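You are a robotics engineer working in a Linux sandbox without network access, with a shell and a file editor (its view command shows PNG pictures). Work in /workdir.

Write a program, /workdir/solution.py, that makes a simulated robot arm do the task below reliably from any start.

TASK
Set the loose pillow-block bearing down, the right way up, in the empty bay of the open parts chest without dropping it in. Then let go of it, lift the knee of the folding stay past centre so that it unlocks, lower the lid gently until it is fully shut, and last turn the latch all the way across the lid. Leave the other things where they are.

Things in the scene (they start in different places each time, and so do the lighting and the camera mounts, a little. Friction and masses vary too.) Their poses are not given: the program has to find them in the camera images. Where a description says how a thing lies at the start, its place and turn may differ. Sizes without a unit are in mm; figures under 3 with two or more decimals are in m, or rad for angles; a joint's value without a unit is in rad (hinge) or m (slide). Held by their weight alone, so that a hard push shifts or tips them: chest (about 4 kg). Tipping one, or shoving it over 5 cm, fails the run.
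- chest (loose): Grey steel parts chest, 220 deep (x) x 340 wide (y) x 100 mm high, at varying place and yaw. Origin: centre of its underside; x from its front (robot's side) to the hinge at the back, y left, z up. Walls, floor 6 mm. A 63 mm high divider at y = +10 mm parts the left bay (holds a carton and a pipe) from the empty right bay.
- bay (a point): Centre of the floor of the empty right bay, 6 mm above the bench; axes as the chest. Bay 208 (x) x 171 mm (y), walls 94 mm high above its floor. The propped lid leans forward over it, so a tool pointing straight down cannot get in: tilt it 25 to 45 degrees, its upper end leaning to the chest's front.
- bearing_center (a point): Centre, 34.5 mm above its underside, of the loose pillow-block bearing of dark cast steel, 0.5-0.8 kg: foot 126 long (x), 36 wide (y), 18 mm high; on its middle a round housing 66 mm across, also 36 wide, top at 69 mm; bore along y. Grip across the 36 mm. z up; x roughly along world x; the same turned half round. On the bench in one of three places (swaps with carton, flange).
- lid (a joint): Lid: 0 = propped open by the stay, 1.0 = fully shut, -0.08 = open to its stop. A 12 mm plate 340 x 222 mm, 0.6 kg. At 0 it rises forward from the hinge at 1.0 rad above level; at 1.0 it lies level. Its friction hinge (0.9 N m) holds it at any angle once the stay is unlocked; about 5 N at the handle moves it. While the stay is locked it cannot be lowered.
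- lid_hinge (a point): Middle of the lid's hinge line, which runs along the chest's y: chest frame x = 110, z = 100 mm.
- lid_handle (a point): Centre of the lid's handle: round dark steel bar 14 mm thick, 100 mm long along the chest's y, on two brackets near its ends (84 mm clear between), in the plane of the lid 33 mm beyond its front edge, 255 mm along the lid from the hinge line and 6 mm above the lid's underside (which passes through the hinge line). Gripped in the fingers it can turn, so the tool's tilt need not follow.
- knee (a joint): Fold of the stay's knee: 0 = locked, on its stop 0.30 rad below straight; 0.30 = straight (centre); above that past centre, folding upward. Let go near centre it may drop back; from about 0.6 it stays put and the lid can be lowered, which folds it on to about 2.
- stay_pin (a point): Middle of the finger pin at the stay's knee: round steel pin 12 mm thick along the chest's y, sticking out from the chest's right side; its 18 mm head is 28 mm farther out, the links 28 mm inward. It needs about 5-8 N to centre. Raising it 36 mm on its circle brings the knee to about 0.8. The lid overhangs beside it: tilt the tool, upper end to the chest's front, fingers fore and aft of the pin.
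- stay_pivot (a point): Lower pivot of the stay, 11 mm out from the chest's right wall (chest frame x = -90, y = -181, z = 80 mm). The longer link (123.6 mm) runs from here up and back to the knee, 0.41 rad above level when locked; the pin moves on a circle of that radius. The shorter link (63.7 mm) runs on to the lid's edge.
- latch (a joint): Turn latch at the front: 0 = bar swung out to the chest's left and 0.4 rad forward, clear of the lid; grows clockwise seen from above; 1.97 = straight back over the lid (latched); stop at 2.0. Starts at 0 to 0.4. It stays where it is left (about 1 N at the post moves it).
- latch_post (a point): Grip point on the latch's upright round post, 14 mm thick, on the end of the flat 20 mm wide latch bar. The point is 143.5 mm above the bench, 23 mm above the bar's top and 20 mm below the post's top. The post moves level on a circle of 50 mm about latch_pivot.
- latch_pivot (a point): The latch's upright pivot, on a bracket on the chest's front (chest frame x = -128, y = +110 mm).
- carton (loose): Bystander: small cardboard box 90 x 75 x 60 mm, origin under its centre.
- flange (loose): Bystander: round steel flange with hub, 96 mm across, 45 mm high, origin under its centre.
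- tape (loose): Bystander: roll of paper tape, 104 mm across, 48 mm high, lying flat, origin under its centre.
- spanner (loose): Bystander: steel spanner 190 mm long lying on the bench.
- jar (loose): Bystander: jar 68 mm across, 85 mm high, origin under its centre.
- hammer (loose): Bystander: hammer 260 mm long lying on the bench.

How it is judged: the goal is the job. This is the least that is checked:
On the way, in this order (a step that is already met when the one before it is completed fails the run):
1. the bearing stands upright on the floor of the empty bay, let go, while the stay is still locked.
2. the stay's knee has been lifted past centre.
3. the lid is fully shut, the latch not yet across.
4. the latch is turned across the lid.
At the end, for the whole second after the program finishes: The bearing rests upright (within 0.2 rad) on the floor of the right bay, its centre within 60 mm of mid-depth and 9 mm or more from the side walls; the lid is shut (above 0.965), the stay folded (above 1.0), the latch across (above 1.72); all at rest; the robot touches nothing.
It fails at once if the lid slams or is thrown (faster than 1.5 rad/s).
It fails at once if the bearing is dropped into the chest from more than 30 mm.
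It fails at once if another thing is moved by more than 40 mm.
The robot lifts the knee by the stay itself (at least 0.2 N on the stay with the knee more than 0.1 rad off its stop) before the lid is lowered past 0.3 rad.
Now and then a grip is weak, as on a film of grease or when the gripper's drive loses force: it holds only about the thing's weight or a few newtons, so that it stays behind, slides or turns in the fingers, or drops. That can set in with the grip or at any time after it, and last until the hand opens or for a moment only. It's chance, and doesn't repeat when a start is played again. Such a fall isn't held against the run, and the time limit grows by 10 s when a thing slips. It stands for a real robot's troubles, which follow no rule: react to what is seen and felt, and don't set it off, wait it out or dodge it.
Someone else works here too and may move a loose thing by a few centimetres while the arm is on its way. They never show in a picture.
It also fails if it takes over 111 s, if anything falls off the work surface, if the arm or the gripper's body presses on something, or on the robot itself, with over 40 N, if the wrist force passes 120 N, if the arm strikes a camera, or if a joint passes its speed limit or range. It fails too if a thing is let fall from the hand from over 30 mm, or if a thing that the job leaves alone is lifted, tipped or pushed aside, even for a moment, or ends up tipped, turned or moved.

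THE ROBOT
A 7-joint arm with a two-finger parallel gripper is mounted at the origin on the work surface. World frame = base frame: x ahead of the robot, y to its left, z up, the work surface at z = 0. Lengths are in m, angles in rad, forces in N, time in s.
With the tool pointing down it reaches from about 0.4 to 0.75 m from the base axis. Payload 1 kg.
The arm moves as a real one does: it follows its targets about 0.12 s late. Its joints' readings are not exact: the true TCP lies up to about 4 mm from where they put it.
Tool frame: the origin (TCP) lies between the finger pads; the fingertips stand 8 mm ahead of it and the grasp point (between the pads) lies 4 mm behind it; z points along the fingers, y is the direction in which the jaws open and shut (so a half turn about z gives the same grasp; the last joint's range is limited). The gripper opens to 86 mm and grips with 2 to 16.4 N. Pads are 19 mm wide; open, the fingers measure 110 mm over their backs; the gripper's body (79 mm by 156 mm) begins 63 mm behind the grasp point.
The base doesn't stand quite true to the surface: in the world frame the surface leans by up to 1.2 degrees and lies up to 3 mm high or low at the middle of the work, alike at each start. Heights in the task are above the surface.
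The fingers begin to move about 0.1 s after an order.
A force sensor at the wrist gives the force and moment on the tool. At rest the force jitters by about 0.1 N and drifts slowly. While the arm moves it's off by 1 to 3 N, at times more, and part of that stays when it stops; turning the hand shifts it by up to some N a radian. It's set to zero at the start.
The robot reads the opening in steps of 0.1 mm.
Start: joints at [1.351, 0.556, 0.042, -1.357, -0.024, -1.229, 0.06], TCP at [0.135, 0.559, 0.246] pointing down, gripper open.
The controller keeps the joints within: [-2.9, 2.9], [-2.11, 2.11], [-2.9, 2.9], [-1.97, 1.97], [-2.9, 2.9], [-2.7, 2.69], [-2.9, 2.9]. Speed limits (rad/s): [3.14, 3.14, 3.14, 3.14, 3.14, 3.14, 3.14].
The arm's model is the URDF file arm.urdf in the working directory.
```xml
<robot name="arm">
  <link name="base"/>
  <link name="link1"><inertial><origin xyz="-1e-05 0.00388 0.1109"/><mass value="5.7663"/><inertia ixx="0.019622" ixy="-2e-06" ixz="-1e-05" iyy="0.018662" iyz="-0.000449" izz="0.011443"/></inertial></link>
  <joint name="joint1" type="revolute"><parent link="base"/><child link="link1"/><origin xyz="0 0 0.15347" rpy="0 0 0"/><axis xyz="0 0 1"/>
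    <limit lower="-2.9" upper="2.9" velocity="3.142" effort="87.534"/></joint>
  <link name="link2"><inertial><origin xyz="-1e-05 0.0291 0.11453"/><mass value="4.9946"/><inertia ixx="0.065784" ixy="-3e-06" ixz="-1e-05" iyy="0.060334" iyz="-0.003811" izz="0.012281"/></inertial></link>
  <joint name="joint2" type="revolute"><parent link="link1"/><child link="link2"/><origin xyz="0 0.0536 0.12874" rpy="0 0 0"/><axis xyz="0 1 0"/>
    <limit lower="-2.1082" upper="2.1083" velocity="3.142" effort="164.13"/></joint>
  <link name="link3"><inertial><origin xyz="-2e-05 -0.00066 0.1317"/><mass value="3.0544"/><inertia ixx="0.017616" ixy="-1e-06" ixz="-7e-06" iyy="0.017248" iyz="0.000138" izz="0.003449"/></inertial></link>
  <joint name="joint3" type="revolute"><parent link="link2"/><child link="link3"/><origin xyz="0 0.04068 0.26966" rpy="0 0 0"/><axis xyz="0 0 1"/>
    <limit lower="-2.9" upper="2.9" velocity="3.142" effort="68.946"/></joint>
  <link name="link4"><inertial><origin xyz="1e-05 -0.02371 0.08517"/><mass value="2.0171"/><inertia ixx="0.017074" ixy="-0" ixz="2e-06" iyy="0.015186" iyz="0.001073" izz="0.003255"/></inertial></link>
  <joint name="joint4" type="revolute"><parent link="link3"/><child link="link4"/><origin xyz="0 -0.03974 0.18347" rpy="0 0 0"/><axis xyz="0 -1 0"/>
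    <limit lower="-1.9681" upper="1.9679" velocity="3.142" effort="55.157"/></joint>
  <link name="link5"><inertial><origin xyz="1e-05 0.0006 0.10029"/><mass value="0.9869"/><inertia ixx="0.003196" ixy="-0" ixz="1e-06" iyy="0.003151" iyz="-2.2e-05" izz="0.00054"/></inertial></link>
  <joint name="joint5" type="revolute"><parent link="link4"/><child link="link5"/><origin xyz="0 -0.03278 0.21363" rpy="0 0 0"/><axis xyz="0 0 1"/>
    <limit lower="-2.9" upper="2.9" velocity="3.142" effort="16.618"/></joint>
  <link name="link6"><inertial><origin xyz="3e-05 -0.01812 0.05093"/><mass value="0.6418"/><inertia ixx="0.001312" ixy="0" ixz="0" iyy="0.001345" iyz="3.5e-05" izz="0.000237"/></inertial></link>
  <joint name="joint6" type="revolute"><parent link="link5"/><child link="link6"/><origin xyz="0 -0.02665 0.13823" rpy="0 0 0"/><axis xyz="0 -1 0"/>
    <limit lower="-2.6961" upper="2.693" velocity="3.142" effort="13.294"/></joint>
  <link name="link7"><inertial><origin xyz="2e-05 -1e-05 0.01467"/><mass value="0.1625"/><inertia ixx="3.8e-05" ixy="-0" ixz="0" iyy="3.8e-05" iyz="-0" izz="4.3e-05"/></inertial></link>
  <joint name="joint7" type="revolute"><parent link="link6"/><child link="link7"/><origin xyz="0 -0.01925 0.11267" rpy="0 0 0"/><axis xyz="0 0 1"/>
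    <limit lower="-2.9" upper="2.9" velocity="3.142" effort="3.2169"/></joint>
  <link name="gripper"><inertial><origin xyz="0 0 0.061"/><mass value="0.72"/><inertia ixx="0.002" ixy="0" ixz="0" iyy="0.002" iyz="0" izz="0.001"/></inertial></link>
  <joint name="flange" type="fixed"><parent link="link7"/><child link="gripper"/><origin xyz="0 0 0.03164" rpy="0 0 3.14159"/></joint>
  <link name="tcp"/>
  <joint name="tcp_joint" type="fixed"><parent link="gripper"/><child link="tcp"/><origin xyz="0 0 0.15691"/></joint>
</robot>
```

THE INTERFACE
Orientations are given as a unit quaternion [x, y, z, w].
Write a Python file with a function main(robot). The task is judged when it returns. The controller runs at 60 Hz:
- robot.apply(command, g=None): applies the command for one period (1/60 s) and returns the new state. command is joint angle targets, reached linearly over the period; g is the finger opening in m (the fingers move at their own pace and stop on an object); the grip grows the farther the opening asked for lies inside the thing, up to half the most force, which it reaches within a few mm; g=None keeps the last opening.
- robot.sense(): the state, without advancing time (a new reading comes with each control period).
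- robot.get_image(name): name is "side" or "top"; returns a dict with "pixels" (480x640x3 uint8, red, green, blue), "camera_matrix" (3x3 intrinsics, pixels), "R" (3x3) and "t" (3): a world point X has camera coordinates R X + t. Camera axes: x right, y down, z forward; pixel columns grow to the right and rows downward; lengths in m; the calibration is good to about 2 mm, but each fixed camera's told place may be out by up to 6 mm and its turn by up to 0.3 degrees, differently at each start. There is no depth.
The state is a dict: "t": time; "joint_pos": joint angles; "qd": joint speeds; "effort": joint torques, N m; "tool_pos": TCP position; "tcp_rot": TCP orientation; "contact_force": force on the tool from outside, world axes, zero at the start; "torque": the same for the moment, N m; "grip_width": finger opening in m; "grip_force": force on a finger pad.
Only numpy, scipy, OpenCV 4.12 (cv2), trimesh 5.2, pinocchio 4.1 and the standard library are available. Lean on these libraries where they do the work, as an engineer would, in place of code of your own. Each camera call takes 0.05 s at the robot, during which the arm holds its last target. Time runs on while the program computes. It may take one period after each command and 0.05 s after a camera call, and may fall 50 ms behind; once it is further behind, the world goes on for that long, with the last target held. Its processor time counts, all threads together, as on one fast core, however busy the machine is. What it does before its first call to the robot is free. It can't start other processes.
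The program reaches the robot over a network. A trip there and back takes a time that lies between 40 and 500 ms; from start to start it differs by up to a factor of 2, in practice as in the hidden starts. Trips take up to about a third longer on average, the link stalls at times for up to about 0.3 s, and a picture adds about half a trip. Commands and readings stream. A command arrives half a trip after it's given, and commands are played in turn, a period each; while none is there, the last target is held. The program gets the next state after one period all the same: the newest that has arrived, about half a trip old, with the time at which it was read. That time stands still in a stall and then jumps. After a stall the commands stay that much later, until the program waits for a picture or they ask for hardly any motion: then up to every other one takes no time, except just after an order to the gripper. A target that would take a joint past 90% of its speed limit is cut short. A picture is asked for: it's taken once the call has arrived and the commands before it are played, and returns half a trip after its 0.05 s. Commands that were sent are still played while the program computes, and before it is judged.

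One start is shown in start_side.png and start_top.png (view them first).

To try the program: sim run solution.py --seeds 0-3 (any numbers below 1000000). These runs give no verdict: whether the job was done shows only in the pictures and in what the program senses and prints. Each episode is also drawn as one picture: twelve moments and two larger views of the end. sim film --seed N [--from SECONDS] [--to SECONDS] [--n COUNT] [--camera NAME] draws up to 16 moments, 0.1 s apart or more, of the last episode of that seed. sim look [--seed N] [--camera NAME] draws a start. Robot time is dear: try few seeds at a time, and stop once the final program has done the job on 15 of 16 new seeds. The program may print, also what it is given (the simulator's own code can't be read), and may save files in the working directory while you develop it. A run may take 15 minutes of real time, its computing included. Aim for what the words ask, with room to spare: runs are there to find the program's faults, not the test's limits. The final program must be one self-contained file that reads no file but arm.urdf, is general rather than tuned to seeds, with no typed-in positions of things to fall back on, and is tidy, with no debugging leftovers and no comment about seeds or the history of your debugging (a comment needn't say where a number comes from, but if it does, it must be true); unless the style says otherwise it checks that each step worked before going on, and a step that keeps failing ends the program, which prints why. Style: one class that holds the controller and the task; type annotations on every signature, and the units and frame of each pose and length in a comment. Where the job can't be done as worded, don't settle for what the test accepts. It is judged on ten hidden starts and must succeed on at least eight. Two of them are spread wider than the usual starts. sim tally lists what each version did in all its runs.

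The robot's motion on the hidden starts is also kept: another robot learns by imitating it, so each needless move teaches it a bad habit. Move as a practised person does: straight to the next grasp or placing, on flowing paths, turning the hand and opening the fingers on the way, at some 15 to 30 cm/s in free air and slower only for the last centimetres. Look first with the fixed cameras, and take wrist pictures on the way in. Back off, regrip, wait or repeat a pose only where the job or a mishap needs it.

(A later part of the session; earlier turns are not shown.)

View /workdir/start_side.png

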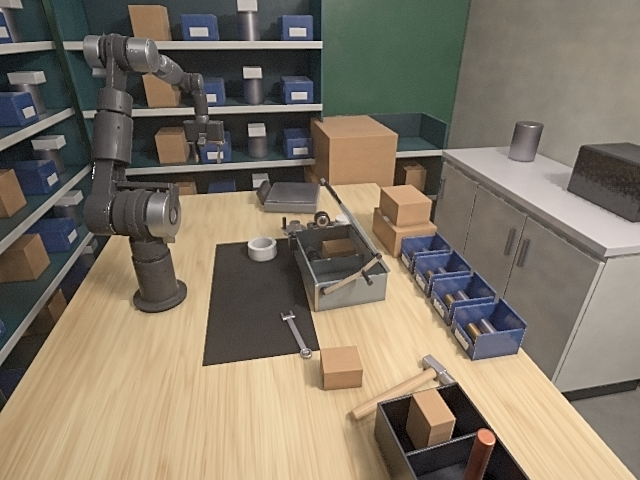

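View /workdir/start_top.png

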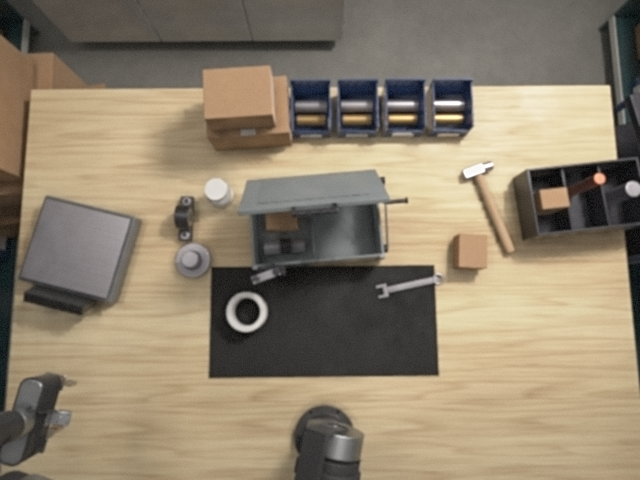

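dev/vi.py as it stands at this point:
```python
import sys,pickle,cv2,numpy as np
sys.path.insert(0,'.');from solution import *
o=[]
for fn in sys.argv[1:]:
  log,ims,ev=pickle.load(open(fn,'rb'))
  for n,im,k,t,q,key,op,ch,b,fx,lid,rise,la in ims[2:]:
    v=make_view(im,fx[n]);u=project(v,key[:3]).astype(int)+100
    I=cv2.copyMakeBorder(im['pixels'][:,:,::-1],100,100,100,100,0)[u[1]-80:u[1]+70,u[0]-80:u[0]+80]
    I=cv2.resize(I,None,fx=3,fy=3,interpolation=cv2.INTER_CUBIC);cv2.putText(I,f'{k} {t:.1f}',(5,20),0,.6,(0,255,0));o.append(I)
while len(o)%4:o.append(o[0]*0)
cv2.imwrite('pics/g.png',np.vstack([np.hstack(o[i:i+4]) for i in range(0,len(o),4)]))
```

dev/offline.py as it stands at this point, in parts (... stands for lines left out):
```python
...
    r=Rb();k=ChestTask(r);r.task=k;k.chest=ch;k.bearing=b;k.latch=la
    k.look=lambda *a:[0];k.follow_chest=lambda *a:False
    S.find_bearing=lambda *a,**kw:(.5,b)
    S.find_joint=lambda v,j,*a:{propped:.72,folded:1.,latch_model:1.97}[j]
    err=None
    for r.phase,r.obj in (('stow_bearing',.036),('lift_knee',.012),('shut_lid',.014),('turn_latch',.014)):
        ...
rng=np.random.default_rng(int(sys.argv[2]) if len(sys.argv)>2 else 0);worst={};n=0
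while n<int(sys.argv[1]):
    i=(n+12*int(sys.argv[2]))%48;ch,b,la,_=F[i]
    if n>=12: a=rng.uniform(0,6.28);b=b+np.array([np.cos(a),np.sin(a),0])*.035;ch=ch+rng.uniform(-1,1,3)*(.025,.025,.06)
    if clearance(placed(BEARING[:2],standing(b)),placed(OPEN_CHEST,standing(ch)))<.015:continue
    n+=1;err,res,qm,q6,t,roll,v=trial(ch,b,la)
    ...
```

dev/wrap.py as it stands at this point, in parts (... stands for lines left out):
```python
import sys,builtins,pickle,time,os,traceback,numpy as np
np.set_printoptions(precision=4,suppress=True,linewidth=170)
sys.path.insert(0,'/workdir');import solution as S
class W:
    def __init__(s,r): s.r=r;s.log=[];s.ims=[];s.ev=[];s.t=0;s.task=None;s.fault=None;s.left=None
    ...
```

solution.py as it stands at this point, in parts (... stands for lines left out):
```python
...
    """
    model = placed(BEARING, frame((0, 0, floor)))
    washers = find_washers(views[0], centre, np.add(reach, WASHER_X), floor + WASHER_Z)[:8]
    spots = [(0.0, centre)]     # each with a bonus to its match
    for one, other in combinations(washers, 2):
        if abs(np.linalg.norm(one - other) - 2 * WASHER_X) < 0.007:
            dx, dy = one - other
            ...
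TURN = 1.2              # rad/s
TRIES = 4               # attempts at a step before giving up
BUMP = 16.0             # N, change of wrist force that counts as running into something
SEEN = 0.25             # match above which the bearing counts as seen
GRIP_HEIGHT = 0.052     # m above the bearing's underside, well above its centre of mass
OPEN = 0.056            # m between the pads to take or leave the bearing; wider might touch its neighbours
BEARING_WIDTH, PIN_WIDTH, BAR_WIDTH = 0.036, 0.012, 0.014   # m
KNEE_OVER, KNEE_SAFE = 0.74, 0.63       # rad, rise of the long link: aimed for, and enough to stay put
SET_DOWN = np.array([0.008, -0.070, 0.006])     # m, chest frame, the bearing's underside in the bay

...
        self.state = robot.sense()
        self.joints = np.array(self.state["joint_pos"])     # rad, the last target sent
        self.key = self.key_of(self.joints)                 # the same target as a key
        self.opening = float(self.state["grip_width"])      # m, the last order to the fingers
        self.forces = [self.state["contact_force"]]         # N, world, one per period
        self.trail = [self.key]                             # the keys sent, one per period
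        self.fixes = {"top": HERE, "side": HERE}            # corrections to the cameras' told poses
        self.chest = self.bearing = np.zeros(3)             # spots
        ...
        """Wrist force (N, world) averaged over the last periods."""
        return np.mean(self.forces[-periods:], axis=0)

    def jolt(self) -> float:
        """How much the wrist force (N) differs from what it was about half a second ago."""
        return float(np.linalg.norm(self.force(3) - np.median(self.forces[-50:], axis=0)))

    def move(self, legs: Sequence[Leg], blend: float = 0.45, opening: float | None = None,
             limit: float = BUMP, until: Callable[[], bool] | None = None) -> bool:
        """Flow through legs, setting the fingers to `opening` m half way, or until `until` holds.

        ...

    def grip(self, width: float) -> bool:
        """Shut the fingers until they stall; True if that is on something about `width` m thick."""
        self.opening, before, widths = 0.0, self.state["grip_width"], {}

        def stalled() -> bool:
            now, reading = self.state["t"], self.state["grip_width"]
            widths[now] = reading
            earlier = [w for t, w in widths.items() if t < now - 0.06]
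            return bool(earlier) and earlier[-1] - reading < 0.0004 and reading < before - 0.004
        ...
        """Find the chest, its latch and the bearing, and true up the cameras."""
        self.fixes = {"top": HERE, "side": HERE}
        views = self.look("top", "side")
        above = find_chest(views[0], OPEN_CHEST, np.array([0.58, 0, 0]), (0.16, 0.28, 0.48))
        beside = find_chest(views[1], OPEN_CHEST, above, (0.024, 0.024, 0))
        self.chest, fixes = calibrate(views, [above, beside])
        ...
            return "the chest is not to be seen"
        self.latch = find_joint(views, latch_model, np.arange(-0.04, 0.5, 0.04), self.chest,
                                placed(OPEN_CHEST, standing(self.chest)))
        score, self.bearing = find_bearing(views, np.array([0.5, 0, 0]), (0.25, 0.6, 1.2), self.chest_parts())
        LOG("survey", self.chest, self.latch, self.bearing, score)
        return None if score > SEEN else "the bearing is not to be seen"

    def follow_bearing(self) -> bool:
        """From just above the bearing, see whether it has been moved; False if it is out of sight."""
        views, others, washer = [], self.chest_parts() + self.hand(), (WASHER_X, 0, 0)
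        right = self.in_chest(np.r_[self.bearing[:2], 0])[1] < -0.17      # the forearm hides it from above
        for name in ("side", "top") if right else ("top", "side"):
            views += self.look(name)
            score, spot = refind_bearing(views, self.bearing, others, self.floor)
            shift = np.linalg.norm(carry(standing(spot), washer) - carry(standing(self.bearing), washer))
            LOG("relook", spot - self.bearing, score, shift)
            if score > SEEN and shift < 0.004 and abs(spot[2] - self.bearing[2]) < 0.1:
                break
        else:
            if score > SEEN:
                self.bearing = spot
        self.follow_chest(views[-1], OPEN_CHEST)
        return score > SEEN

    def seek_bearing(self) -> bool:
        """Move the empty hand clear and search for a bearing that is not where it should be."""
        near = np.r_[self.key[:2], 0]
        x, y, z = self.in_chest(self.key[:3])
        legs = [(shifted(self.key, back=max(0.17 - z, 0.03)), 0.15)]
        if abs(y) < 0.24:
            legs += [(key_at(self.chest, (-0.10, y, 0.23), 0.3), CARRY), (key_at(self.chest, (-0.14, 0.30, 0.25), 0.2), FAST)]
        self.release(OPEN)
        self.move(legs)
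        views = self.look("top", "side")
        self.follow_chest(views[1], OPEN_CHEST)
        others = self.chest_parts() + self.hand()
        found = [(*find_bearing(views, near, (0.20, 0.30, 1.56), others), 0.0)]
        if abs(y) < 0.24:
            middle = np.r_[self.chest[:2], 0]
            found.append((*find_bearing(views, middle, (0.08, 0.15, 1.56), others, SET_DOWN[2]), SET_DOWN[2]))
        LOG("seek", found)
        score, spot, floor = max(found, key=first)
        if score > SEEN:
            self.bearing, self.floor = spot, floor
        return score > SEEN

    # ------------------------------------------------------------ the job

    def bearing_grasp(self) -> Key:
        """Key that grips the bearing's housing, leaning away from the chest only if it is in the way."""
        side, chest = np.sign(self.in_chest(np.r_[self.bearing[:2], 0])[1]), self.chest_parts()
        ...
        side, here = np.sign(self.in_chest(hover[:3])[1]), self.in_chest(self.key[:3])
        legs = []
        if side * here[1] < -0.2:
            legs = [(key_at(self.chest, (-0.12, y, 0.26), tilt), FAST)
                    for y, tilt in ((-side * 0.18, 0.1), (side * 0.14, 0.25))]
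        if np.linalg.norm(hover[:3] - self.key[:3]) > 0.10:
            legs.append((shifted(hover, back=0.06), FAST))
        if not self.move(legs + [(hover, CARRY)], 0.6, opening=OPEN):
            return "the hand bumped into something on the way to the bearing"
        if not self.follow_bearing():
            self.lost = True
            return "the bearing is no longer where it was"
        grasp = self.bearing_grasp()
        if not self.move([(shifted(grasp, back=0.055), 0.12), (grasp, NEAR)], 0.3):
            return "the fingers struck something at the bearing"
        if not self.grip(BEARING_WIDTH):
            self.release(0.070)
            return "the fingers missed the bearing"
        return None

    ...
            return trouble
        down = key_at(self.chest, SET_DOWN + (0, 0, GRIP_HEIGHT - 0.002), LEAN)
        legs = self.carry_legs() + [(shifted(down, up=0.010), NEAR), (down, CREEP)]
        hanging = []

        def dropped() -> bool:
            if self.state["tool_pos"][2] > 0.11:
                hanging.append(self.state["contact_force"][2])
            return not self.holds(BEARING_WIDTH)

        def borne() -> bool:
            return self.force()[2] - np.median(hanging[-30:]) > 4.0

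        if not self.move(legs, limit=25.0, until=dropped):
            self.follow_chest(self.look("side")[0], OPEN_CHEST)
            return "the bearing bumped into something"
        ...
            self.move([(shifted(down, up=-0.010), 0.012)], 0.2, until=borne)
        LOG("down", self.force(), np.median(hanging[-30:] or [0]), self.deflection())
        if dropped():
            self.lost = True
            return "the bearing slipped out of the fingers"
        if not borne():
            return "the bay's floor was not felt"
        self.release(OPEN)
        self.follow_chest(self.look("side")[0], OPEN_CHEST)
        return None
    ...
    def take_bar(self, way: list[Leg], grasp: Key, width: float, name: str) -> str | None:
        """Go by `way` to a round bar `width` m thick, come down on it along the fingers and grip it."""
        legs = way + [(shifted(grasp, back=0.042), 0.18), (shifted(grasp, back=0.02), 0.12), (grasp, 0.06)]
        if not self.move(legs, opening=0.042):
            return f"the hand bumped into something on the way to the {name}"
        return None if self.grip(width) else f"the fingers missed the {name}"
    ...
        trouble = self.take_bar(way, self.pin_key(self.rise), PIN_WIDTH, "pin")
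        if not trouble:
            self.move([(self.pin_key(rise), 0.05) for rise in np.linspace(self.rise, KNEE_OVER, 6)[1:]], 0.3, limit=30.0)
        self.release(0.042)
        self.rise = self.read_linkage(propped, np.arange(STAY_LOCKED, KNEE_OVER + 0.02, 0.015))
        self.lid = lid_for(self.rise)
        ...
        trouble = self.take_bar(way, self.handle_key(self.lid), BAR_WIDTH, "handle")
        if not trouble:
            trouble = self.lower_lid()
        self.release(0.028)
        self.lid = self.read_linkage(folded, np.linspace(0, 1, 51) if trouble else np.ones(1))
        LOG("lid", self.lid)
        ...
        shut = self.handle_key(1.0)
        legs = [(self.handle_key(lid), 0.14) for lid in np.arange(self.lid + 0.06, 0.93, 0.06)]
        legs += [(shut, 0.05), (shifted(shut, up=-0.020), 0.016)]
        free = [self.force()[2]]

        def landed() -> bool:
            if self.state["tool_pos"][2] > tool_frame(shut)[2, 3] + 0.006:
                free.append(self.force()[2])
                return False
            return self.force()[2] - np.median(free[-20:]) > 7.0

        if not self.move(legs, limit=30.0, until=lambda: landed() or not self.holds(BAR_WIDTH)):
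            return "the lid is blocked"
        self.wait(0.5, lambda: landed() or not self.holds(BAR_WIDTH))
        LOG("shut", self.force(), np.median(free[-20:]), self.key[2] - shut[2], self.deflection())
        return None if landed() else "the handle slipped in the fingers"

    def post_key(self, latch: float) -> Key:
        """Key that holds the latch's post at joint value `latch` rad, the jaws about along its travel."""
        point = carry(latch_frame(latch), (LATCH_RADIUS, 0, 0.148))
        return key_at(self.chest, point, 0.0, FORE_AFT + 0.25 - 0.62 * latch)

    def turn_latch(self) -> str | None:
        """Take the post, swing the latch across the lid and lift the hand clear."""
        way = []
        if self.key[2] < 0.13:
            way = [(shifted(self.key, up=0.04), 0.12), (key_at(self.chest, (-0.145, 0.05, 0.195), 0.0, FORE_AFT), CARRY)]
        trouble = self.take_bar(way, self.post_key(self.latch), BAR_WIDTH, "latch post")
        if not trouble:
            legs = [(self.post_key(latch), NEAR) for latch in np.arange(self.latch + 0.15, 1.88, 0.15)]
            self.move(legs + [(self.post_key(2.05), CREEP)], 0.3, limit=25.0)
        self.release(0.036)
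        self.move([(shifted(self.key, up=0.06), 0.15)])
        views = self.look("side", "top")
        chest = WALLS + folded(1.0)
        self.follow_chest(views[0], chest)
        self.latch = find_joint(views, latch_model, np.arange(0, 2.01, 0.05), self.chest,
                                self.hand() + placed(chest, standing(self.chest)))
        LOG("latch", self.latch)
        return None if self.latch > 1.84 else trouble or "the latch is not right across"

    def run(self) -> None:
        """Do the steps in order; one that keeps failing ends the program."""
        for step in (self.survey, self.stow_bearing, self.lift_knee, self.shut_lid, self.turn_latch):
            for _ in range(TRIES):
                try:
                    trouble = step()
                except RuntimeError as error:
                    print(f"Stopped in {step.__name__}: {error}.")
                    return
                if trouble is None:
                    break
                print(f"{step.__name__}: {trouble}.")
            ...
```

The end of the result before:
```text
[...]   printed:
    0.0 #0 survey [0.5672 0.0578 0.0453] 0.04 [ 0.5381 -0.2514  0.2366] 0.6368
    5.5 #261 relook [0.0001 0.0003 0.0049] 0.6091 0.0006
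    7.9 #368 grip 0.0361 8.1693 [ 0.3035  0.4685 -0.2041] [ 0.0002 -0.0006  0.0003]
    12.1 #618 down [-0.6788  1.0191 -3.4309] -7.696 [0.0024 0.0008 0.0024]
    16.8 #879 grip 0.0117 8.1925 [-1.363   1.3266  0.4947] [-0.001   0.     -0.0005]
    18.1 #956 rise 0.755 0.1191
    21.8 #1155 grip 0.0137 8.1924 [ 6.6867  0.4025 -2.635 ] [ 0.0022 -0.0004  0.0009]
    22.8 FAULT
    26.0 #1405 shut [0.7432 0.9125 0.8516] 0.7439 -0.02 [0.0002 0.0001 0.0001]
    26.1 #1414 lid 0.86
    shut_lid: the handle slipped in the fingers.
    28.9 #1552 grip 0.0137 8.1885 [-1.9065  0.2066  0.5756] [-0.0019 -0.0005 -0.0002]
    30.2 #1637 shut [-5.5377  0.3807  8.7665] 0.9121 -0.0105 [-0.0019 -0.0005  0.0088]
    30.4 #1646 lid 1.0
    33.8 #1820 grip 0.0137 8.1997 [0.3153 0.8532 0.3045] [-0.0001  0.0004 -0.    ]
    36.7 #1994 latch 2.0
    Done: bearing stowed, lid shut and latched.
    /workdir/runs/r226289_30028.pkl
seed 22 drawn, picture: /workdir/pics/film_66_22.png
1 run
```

```bash
cd /workdir; sim film --seed 20 --from 7.4 --to 9.2 --n 12 --camera top; python dev/vi.py runs/r226148_26357.pkl runs/r226229_29027.pkl; ls -t pics | head -3
```

View /workdir/pics/film_64_20.png

View /workdir/pics/g.png

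```text
picture: /workdir/pics/part_0_20.png
g.png
part_0_20.png
film_66_22.png
```

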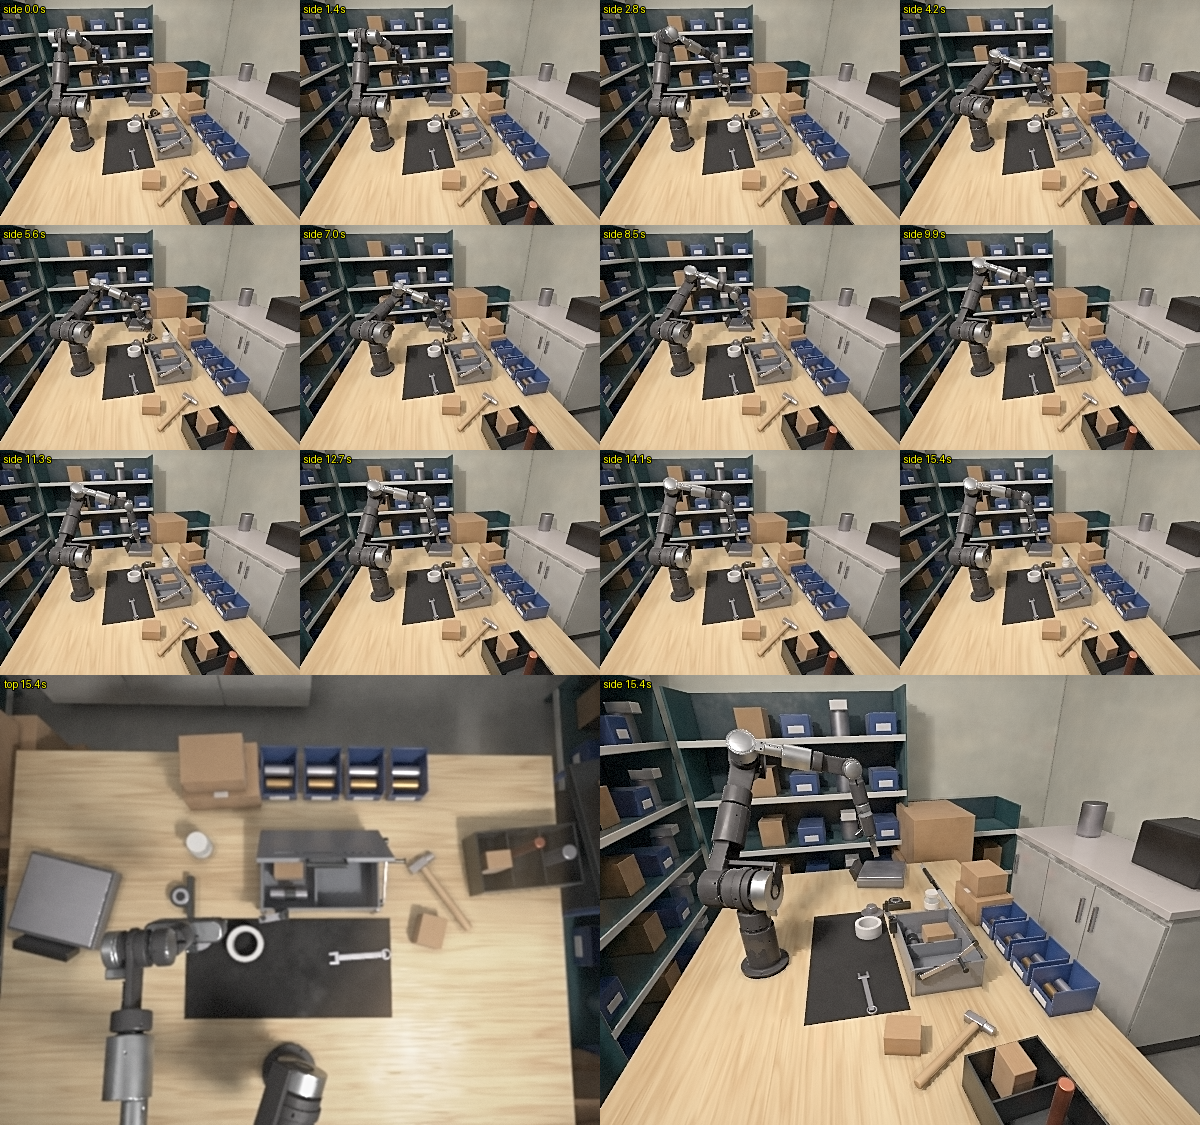

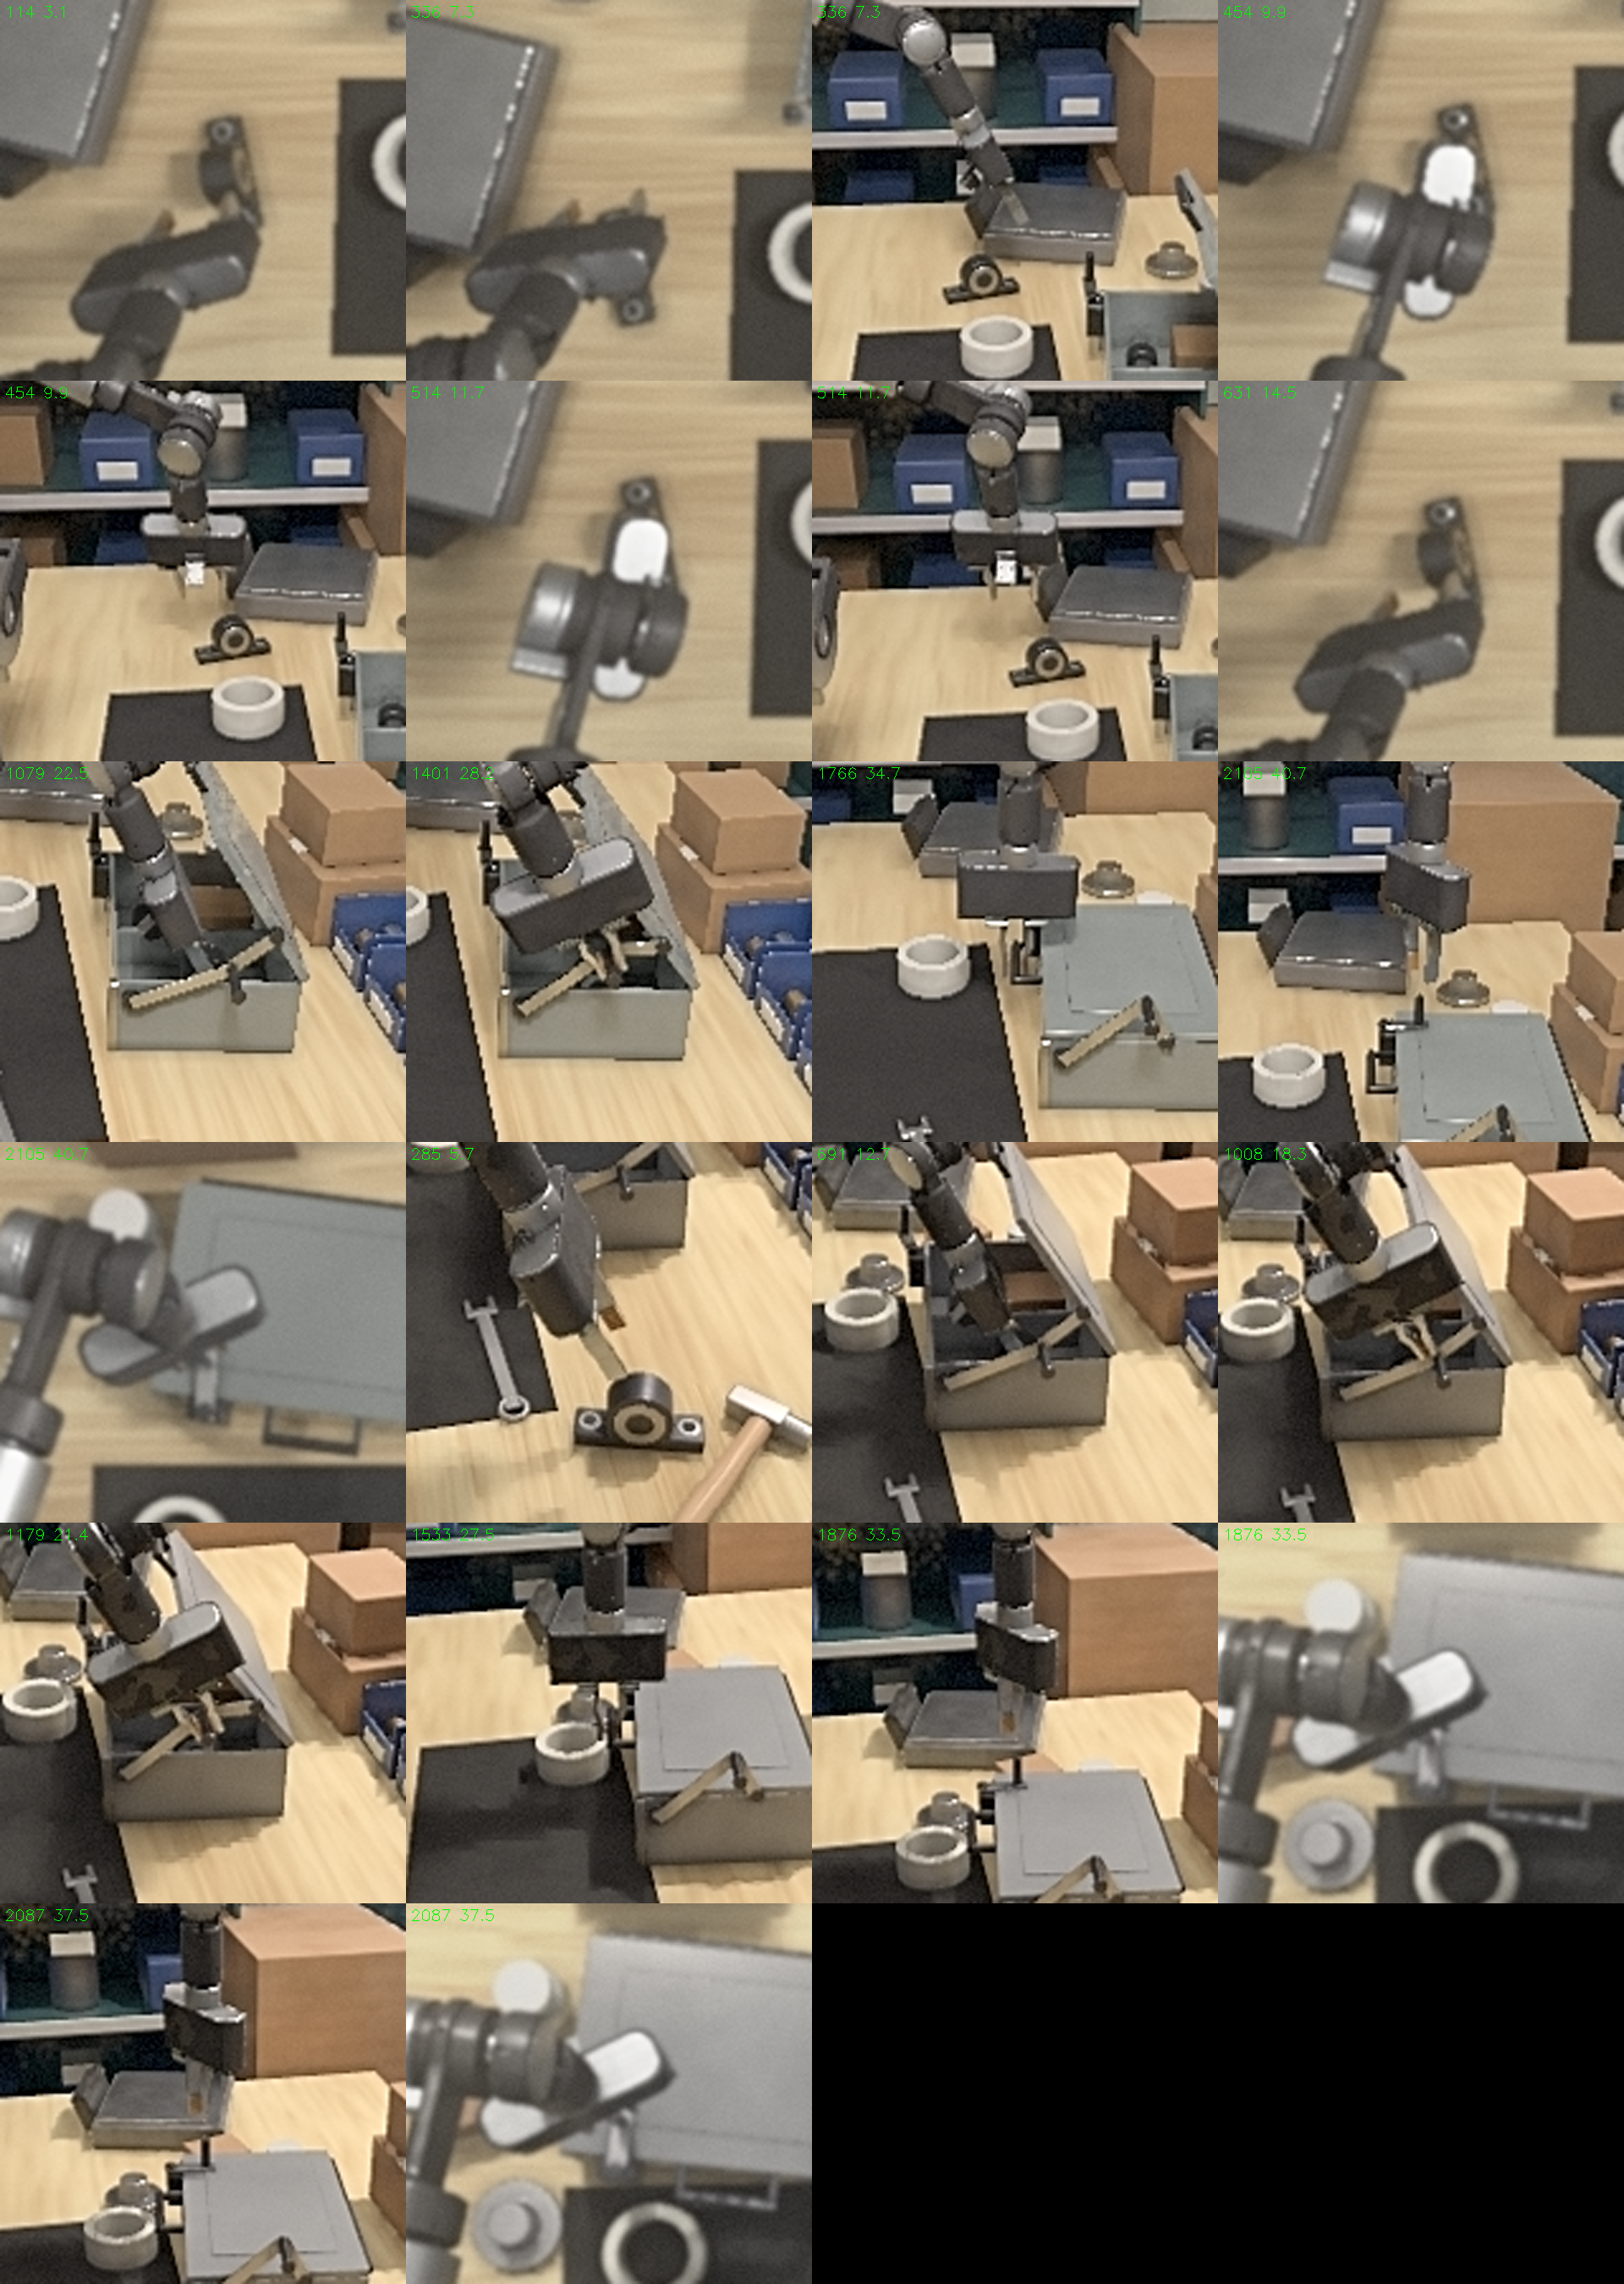

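```bash
cd /workdir; python - <<'E'
p=open('dev/part1.py').read()
p=p.replace("    spots = [(0.0, centre)]     # each with a bonus to its match\n","    if not len(washers):\n        return 0.0, centre\n    spots = []      # each with a bonus to its match\n")
p=p.replace("DEBUG=[]\n","");p='\n'.join(l for l in p.split('\n') if 'DEBUG' not in l)
open('dev/part1.py','w').write(p)
s=open('dev/part2.py').read()
def rep(a,b):
    global s
    assert a in s,a
    s=s.replace(a,b)
def cut(a,b,n):
    global s
    i=s.index(a);j=s.index(b,i);s=s[:i]+n+s[j:]
rep("SEEN = 0.25             # match above which the bearing counts as seen","SEEN, SEEN_AGAIN = 0.32, 0.23       # match needed to find the bearing, and to recognise it under the hand")
rep("0.74, 0.63 ","0.74, 0.65 ")
rep("        self.opening = float(","        self.lookout = self.key                             # from here the arm hides nothing\n        self.opening = float(")
rep("        self.trail = [","        self.unloaded = self.force()                        # N, world, just before the last grip\n        self.trail = [")
cut("    def jolt(","    def move(",'''    def jolt(self) -> float:
        """How far the wrist force (N) is from both its recent and its empty-handed value."""
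        usual = np.array([np.median(self.forces[-50:], axis=0), self.unloaded])
        return float(np.linalg.norm(self.force(3) - usual, axis=1).min())

''')
rep('''        self.opening, before, widths = 0.0,''','''        self.unloaded = self.force(12)
        self.opening, before, widths = 0.0,''')
rep("find_bearing(views, np.array([0.5, 0, 0]), (0.25, 0.6, 1.2), self.chest_parts())","find_bearing(views, *WORK_AREA, self.chest_parts())")
rep("np.array([0.58, 0, 0]), (0.16, 0.28, 0.48))","*CHEST_AREA)")
rep("SEEN, SEEN_AGAIN","# Where to search, as middle and reach (m, m, rad; bench frame).\nWORK_AREA = np.array([0.50, 0.0, 0.0]), (0.25, 0.60, 1.56)\nCHEST_AREA = np.array([0.58, 0.0, 0.0]), (0.16, 0.28, 0.48)\nSEEN, SEEN_AGAIN")
cut("    def follow_bearing","    # ------------------------------------------------------------ the job",'''    def follow_bearing(self) -> bool:
        """From just above the bearing, see whether it has been moved; False if it is out of sight."""
        views, others = [], self.chest_parts() + self.hand()
        right = self.in_chest(np.r_[self.bearing[:2], 0])[1] < -0.17      # there the forearm hides it from above
        for name in ("side", "top") if right else ("top", "side"):
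            views += self.look(name)
            score, spot = refind_bearing(views, self.bearing, others, self.floor)
            LOG("relook", spot - self.bearing, score)
            moved = np.any(np.abs(spot - self.bearing) > (0.003, 0.004, 0.1))
            if score > SEEN_AGAIN and not moved:
                break
        if score > SEEN_AGAIN and moved:
            self.bearing = spot
        self.follow_chest(views[-1], OPEN_CHEST)
        return score > SEEN_AGAIN

    def seek_bearing(self) -> bool:
        """Take the empty hand out of the way and search the bench and the chest for the bearing."""
        if np.linalg.norm(self.key[:3] - self.lookout[:3]) > 0.01:
            _, y, z = self.in_chest(self.key[:3])
            legs = [(shifted(self.key, back=max(0.19 - z, 0.01)), 0.15)]
            if y < 0.24:
                legs += [(self.in_front(max(y, -0.18)), CARRY), (self.in_front(0.24), FAST)]
            self.move(legs + [(self.lookout, FAST)], 0.6, opening=OPEN)
        views = self.look("top", "side")
        self.follow_chest(views[1], OPEN_CHEST)
        others, inside = self.chest_parts(), (np.r_[self.chest[:2], 0], (0.08, 0.15, 1.56))
        found = [(*find_bearing(views, *WORK_AREA, others), 0.0),
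                 (*find_bearing(views, *inside, others, SET_DOWN[2]), SET_DOWN[2])]
        LOG("seek", found)
        score, spot, _ = max(found, key=first)
        if score > SEEN:
            x, y, _ = self.in_chest(np.r_[spot[:2], 0])
            self.bearing, self.floor = spot, SET_DOWN[2] if abs(x) < 0.11 and abs(y) < 0.17 else 0.0
        return score > SEEN

''')
rep("    def bearing_grasp(",'''    def in_front(self, y: float) -> Key:
        """Key in the free air before the open lid, `y` m left of the chest's middle."""
        return key_at(self.chest, (-0.12, y, 0.26), 0.2)

    def bearing_grasp(''')
cut("            legs = [(key_at(self.chest, (-0.12, y, 0.26), tilt), FAST)","        if np.linalg.norm(hover","            legs = [(self.in_front(-side * 0.18), FAST), (self.in_front(side * 0.14), FAST)]\n")
rep('''        if not self.move(legs + [(hover, CARRY)], 0.6, opening=OPEN):''','''        if not self.move(legs + [(hover, CARRY)], 0.6, opening=OPEN):''')
rep("            self.release(0.070)\n","            self.release(OPEN)\n")
rep("        hanging = []\n","        hanging = [self.unloaded[2] - 6.0]      # N, upward force on the hand while the bearing hangs in it\n")
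rep("        def dropped() -> bool:\n","        def dropped() -> bool:\n            \"\"\"Whether the fingers are empty; notes the hanging weight on the way.\"\"\"\n")
rep("        def borne() -> bool:\n","        def borne() -> bool:\n            \"\"\"Whether the floor has taken the bearing's weight.\"\"\"\n")
rep("        def stalled() -> bool:\n","        def stalled() -> bool:\n            \"\"\"Whether the fingers have moved and then stopped, by the readings' own clock.\"\"\"\n")
rep('''            self.lost = True
            return "the bearing slipped''','''            self.lost = np.linalg.norm(self.state["tool_pos"][:2] - self.bearing[:2]) > 0.06
            return "the bearing slipped''')
rep('''        if not self.move(legs, limit=25.0, until=dropped):''','''        if not self.move(legs, limit=25.0, until=dropped):''')
rep("opening=0.042)","opening=BAR_OPEN)");rep("self.release(0.042)","self.release(BAR_OPEN)");rep("self.release(0.036)","self.release(BAR_OPEN)")
rep("BEARING_WIDTH, PIN_WIDTH,","BAR_OPEN = 0.038        # m between the pads to take the pin, the handle or the post\nBEARING_WIDTH, PIN_WIDTH,")
rep("self.release(0.028)","self.release(0.028)     # m; one finger stands in the gap between the handle and the lid")
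cut("        free = [self.force()[2]]","        if not self.move(legs, limit=30.0, until=lambda: landed",'''
        def landed() -> bool:
            """Whether the lid is down at the rim and pushes back."""
            low = self.state["tool_pos"][2] < tool_frame(shut)[2, 3] + 0.008
            return low and self.force()[2] - self.unloaded[2] > 8.0

''')
rep("np.median(free[-20:]), ","")
cut("    def post_key","    def run(",'''    def post_key(self, latch: float) -> Key:
        """Key that holds the latch's post at joint value `latch` rad, the jaws about along its travel."""
        key = key_at(self.chest, carry(latch_frame(latch), (LATCH_RADIUS, 0, 0.148)))
        least = np.arctan2(key[1], key[0]) - key[YAW] - 3.1     # rad; more would run out the last joint
        key[SPIN] = max(FORE_AFT + 0.25 - 0.62 * latch, least)
        return key

    def turn_latch(self) -> str | None:
        """Take the post, swing the latch across the lid to its stop and lift the hand clear."""
        way = []
        if self.key[2] < 0.13:
            way = [(shifted(self.key, up=0.04), 0.12),
                   (key_at(self.chest, (-0.145, 0.05, 0.195), 0.0, FORE_AFT), CARRY)]
        trouble = self.take_bar(way, self.post_key(self.latch), BAR_WIDTH, "latch post")
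        if not trouble:
            legs = [(self.post_key(latch), NEAR) for latch in np.arange(self.latch + 0.15, 1.88, 0.15)]
            free = self.move(legs + [(self.post_key(2.05), CREEP)], 0.3, limit=25.0)
            self.settle()
            LOG("latched", self.force() - self.unloaded, self.deflection(), self.state["grip_width"])
            if not free or np.linalg.norm(self.deflection()) > 0.009:
                trouble = "the latch is blocked"
            elif abs(self.state["grip_width"] - BAR_WIDTH) > 0.002:
                trouble = "the post slipped in the fingers"
        self.release(BAR_OPEN)
        self.move([(shifted(self.key, up=0.06), 0.15)], limit=30.0)
        if trouble:
            views, chest = self.look("side", "top"), WALLS + folded(1.0)
            self.follow_chest(views[0], chest)
            self.latch = find_joint(views, latch_model, np.arange(0, 2.01, 0.05), self.chest,
                                    self.hand() + placed(chest, standing(self.chest)))
            LOG("latch", self.latch)
        return trouble if self.latch < 1.9 else None

''')
open('dev/part2.py','w').write(s)
o=open('dev/offline.py').read().replace("    S.find_joint=","    S.refind_bearing=S.find_bearing\n    S.find_joint=").replace("ch=ch+rng.uniform(-1,1,3)*(.025,.025,.06)","ch=ch+rng.uniform(-1,1,3)*(.04,.05,.15);b[2]*=1.3");open('dev/offline.py','w').write(o)
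E
cat > dev/build.sh <<'E'
cd /workdir; cat dev/part1.py dev/part2.py > dev/sol_log.py; grep -v '^ *LOG(' dev/sol_log.py > solution.py
E
sh dev/build.sh; sed -i "s#sys.path.insert(0,'/workdir');import solution as S#sys.path.insert(0,'/workdir/dev');import sol_log as S#" dev/wrap.py
(for i in 0 1 2 3; do python dev/offline.py 50 $i | sed 's/np.float64//g' > /tmp/o$i & done; wait); grep -h '^>' /tmp/o?; cat /tmp/o? | grep -E '^(q|v|t )' | sort | awk 'NR%4==1'
for a in behind:24 bay:25 latch:26 slide:27; do sim run dev/f_${a%:*}.py --seeds ${a#*:} | grep -v "follow 0.[56]"; done
```

```text
> 15 True [ 0.562  0.066 -0.237] [ 0.533  0.298 -0.201] [-0.083  0.218 -0.   ] None {'stow.body': (-0.001, [-0.08, 0.22, 0.05])} roll 0.36 [1.9   2.525] 24.4
> 45 True [0.572 0.024 0.068] [0.399 0.205 0.518] [-0.161  0.193 -0.   ] None {'stow.body': (0.006, [-0.16, 0.19, 0.05])} roll 0.36 [1.941 2.161] 24.8
> 46 True [ 0.523  0.063 -0.046] [ 0.451  0.278 -0.08 ] [-0.082  0.212 -0.   ] ('stow_bearing', 'the bearing stands too close to the chest for the hand') {} roll 0 [0. 0.] 0
> 12 True [ 0.552  0.032 -0.162] [ 0.382  0.206 -0.166] [-0.196  0.145  0.   ] None {'bearing': (0.003, [-0.2, 0.14, 0.1])} roll 0.3 [1.928 2.444] 25.3
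> 15 True [ 0.576  0.078 -0.239] [ 0.542  0.308 -0.201] [-0.087  0.215 -0.   ] None {'stow.body': (-0.002, [-0.09, 0.22, 0.05])} roll 0.36 [1.897 2.544] 24.5
q4 ((-1.93),) ((-1.9),) ((-1.82),)
q6 ((0.53),) ((0.62),) ((0.74),)
q7 ((-2.59),) ((-2.51),) ((-2.27),)
t (0,) (24.4,) (25.1,)
v ((-1.95),) ((-1.78),) ((-1.47),)
seed 24: ran (35.57 s, 0.95 s of it while the program computed)
  peaks (forces smoothed over 0.04 s; joint_speed as a share of its limit): {'wrist_N': 17.03, 'joint_speed': 0.53}; upsets: ['bearing was moved 35 mm at 2.8 s']
  printed:
    0.0 #0 survey [0.5297 0.0253 0.0034] 0.36 [ 0.3717  0.2769 -0.528 ] 0.5403
    3.6 #147 relook [-0.0318 -0.0147  0.0111] 0.3639
    3.6 #147 relook [-0.0317 -0.0147  0.0149] 0.4227
    6.2 #254 grip 0.0362 8.1111 [-0.2438 -1.1577  0.8154] [-0.0007 -0.0012  0.0001]
    6.3 FAULT
    7.2 #317 down [1.2901 0.2859 0.9307] -6.2687 [ 0.0025 -0.0101 -0.0341]
    stow_bearing: the bearing slipped out of the fingers.
    8.1 #372 relook [ 0.0003  0.0022 -0.0139] 0.4448
    10.2 #470 grip 0.0362 8.1201 [-0.5686 -0.3669  0.7973] [-0.0001  0.0005  0.0001]
    15.3 #774 down [-1.9706  1.0812  7.6963] -5.458 [ 0.002  -0.0001  0.0088]
    19.8 #1023 grip 0.0117 8.1847 [-1.1242  0.2346 -0.6353] [-0.0014 -0.0001 -0.0005]
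    21.0 #1100 rise 0.755 0.1191
    24.7 #1287 grip 0.0137 8.1962 [ 2.4063 -0.1716 -0.5945] [ 0.0009 -0.0001  0.0005]
    27.7 #1466 shut [-1.2636 -4.9784  8.7158] -0.0129 [-0.001  -0.0014  0.0063]
    27.7 #1475 lid 1.0
    31.2 #1647 grip 0.0137 8.1981 [0.4474 0.5386 0.5532] [-0.0005  0.0004  0.0001]
    33.1 #1761 latched [-0.2844  3.0763  6.7408] [ 0.0023  0.0017 -0.0001] 0.0137
    Done: bearing stowed, lid shut and latched.
    /workdir/runs/r226522_31577.pkl
seed 24 drawn, picture: /workdir/pics/film_67_24.png
1 run
seed 25: ran (17.53 s, 0.69 s of it while the program computed)
  peaks (forces smoothed over 0.04 s; joint_speed as a share of its limit): {'wrist_N': 10.48, 'joint_speed': 0.58}
  printed:
    0.0 #0 survey [ 0.5992 -0.0862 -0.0414] 0.32 [0.4222 0.4    0.5733] 0.5345
    3.0 #122 relook [-0.0005 -0.001   0.0261] 0.4555
    3.0 #122 follow 0.4967
    5.0 #221 grip 0.0361 8.1593 [-0.3842 -0.5137  0.2448] [ 0.0004 -0.0006  0.0001]
    9.2 FAULT
    10.1 #528 down [-0.924   2.9346  8.3348] -4.6577 [0.0027 0.0014 0.0239]
    stow_bearing: the bearing slipped out of the fingers.
    15.1 #829 seek [(0.39610097544003137, array([ 0.5601, -0.1471, -0.1391]), 0.0), (0.401291482963223, array([ 0.5586, -0.1467, -0.1389]), np.float64(0.006))]
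    Stopped in lift_knee: the arm cannot reach [0.295 0.269 0.247].
    /workdir/runs/r226549_32495.pkl
seed 25 drawn, picture: /workdir/pics/film_68_25.png
1 run
seed 26: ran (40.72 s, 0.41 s of it while the program computed)
  peaks (forces smoothed over 0.04 s; joint_speed as a share of its limit): {'wrist_N': 13.9, 'joint_speed': 0.49}
  printed:
    0.0 #0 survey [ 0.5695 -0.0512 -0.0636] 0.2 [ 0.4669  0.3439 -0.4897] 0.4996
    3.4 #145 relook [ 0.0006 -0.0009  0.0158] 0.4399
    5.5 #246 grip 0.0361 8.1786 [-1.0755 -2.0437  0.5385] [-0.0001 -0.0007  0.    ]
    10.4 #539 down [-0.0734 -0.0539 -2.1932] -6.89 [ 0.002  -0.0003  0.003 ]
    15.1 #800 grip 0.0117 8.1914 [-0.9509  0.214  -0.292 ] [-0.0005  0.0002 -0.0003]
    16.4 #877 rise 0.725 0.0845
    20.0 #1066 grip 0.0137 8.1899 [ 0.0943 -0.0105 -0.2235] [ 0.0001 -0.      0.0003]
    23.0 #1246 shut [-2.0923 -4.4554  7.8487] -0.0135 [-0.001  -0.0006  0.0073]
    23.1 #1255 lid 1.0
    26.5 #1431 grip 0.0137 8.1995 [-0.6146  0.1959  0.3274] [-0.      0.      0.0004]
    26.9 FAULT
    28.6 #1556 latched [-0.4218  1.5033  0.824 ] [-0.0004  0.     -0.0019] 0.0437
    29.6 #1618 latch 1.8
    turn_latch: the post slipped in the fingers.
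    33.6 #1805 grip 0.0408 0.0 [-0.3169  0.1485 -0.0288] [0.0001 0.     0.0001]
    34.6 #1867 latch 1.75
    turn_latch: the fingers missed the latch post.
    37.0 #1968 grip 0.0137 8.1984 [ 1.1805 -0.7135 -0.6711] [ 0.0015  0.     -0.0001]
    38.1 #2037 latched [5.1711 2.6431 4.1991] [ 0.002   0.0025 -0.0002] 0.0137
    Done: bearing stowed, lid shut and latched.
    /workdir/runs/r226611_836.pkl
seed 26 drawn, picture: /workdir/pics/film_69_26.png
1 run
seed 27: ran (15.3 s, 1.04 s of it while the program computed)
  peaks (forces smoothed over 0.04 s; joint_speed as a share of its limit): {'wrist_N': 8.16, 'joint_speed': 0.31}; upsets: ['bearing was moved 32 mm at 2.9 s']
  printed:
    0.0 #0 survey [ 0.5588 -0.0359 -0.0551] 0.0 [0.4867 0.2155 0.019 ] 0.542
    3.6 #146 relook [-0.0317 -0.0062 -0.0038] 0.4162
    3.6 #146 relook [-0.0318 -0.0063 -0.004 ] 0.4202
    6.3 #254 grip 0.0451 7.5702 [-2.4194 -2.4826  2.6247] [ 0.0002 -0.0011  0.0007]
    7.4 FAULT
    8.0 #354 down [-1.8319 -1.5288 -5.4321] -6.395 [-0.0073  0.073  -0.007 ]
    stow_bearing: the bearing slipped out of the fingers.
    11.0 #540 seek [(0.18151245144093636, array([ 0.3444,  0.3143, -0.0238]), 0.0), (0.13868327258119797, array([ 0.4188,  0.1314, -0.4197]), np.float64(0.006))]
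    stow_bearing: no upright bearing is to be seen.
    11.0 #540 seek [(0.15588916530125027, array([ 0.467 ,  0.1216, -0.421 ]), 0.0), (0.14031173439681038, array([ 0.4825,  0.0706, -1.1023]), np.float64(0.006))]
    stow_bearing: no upright bearing is to be seen.
    11.0 #540 seek [(0.16086641071691504, array([ 0.4672,  0.1222, -0.4225]), 0.0), (0.23442077158986652, array([0.4612, 0.0695, 1.5421]), np.float64(0.006))]
    stow_bearing: no upright bearing is to be seen.
    Stopped: stow_bearing failed 4 times.
    /workdir/runs/r226637_2166.pkl
seed 27 drawn, picture: /workdir/pics/film_70_27.png
1 run
```

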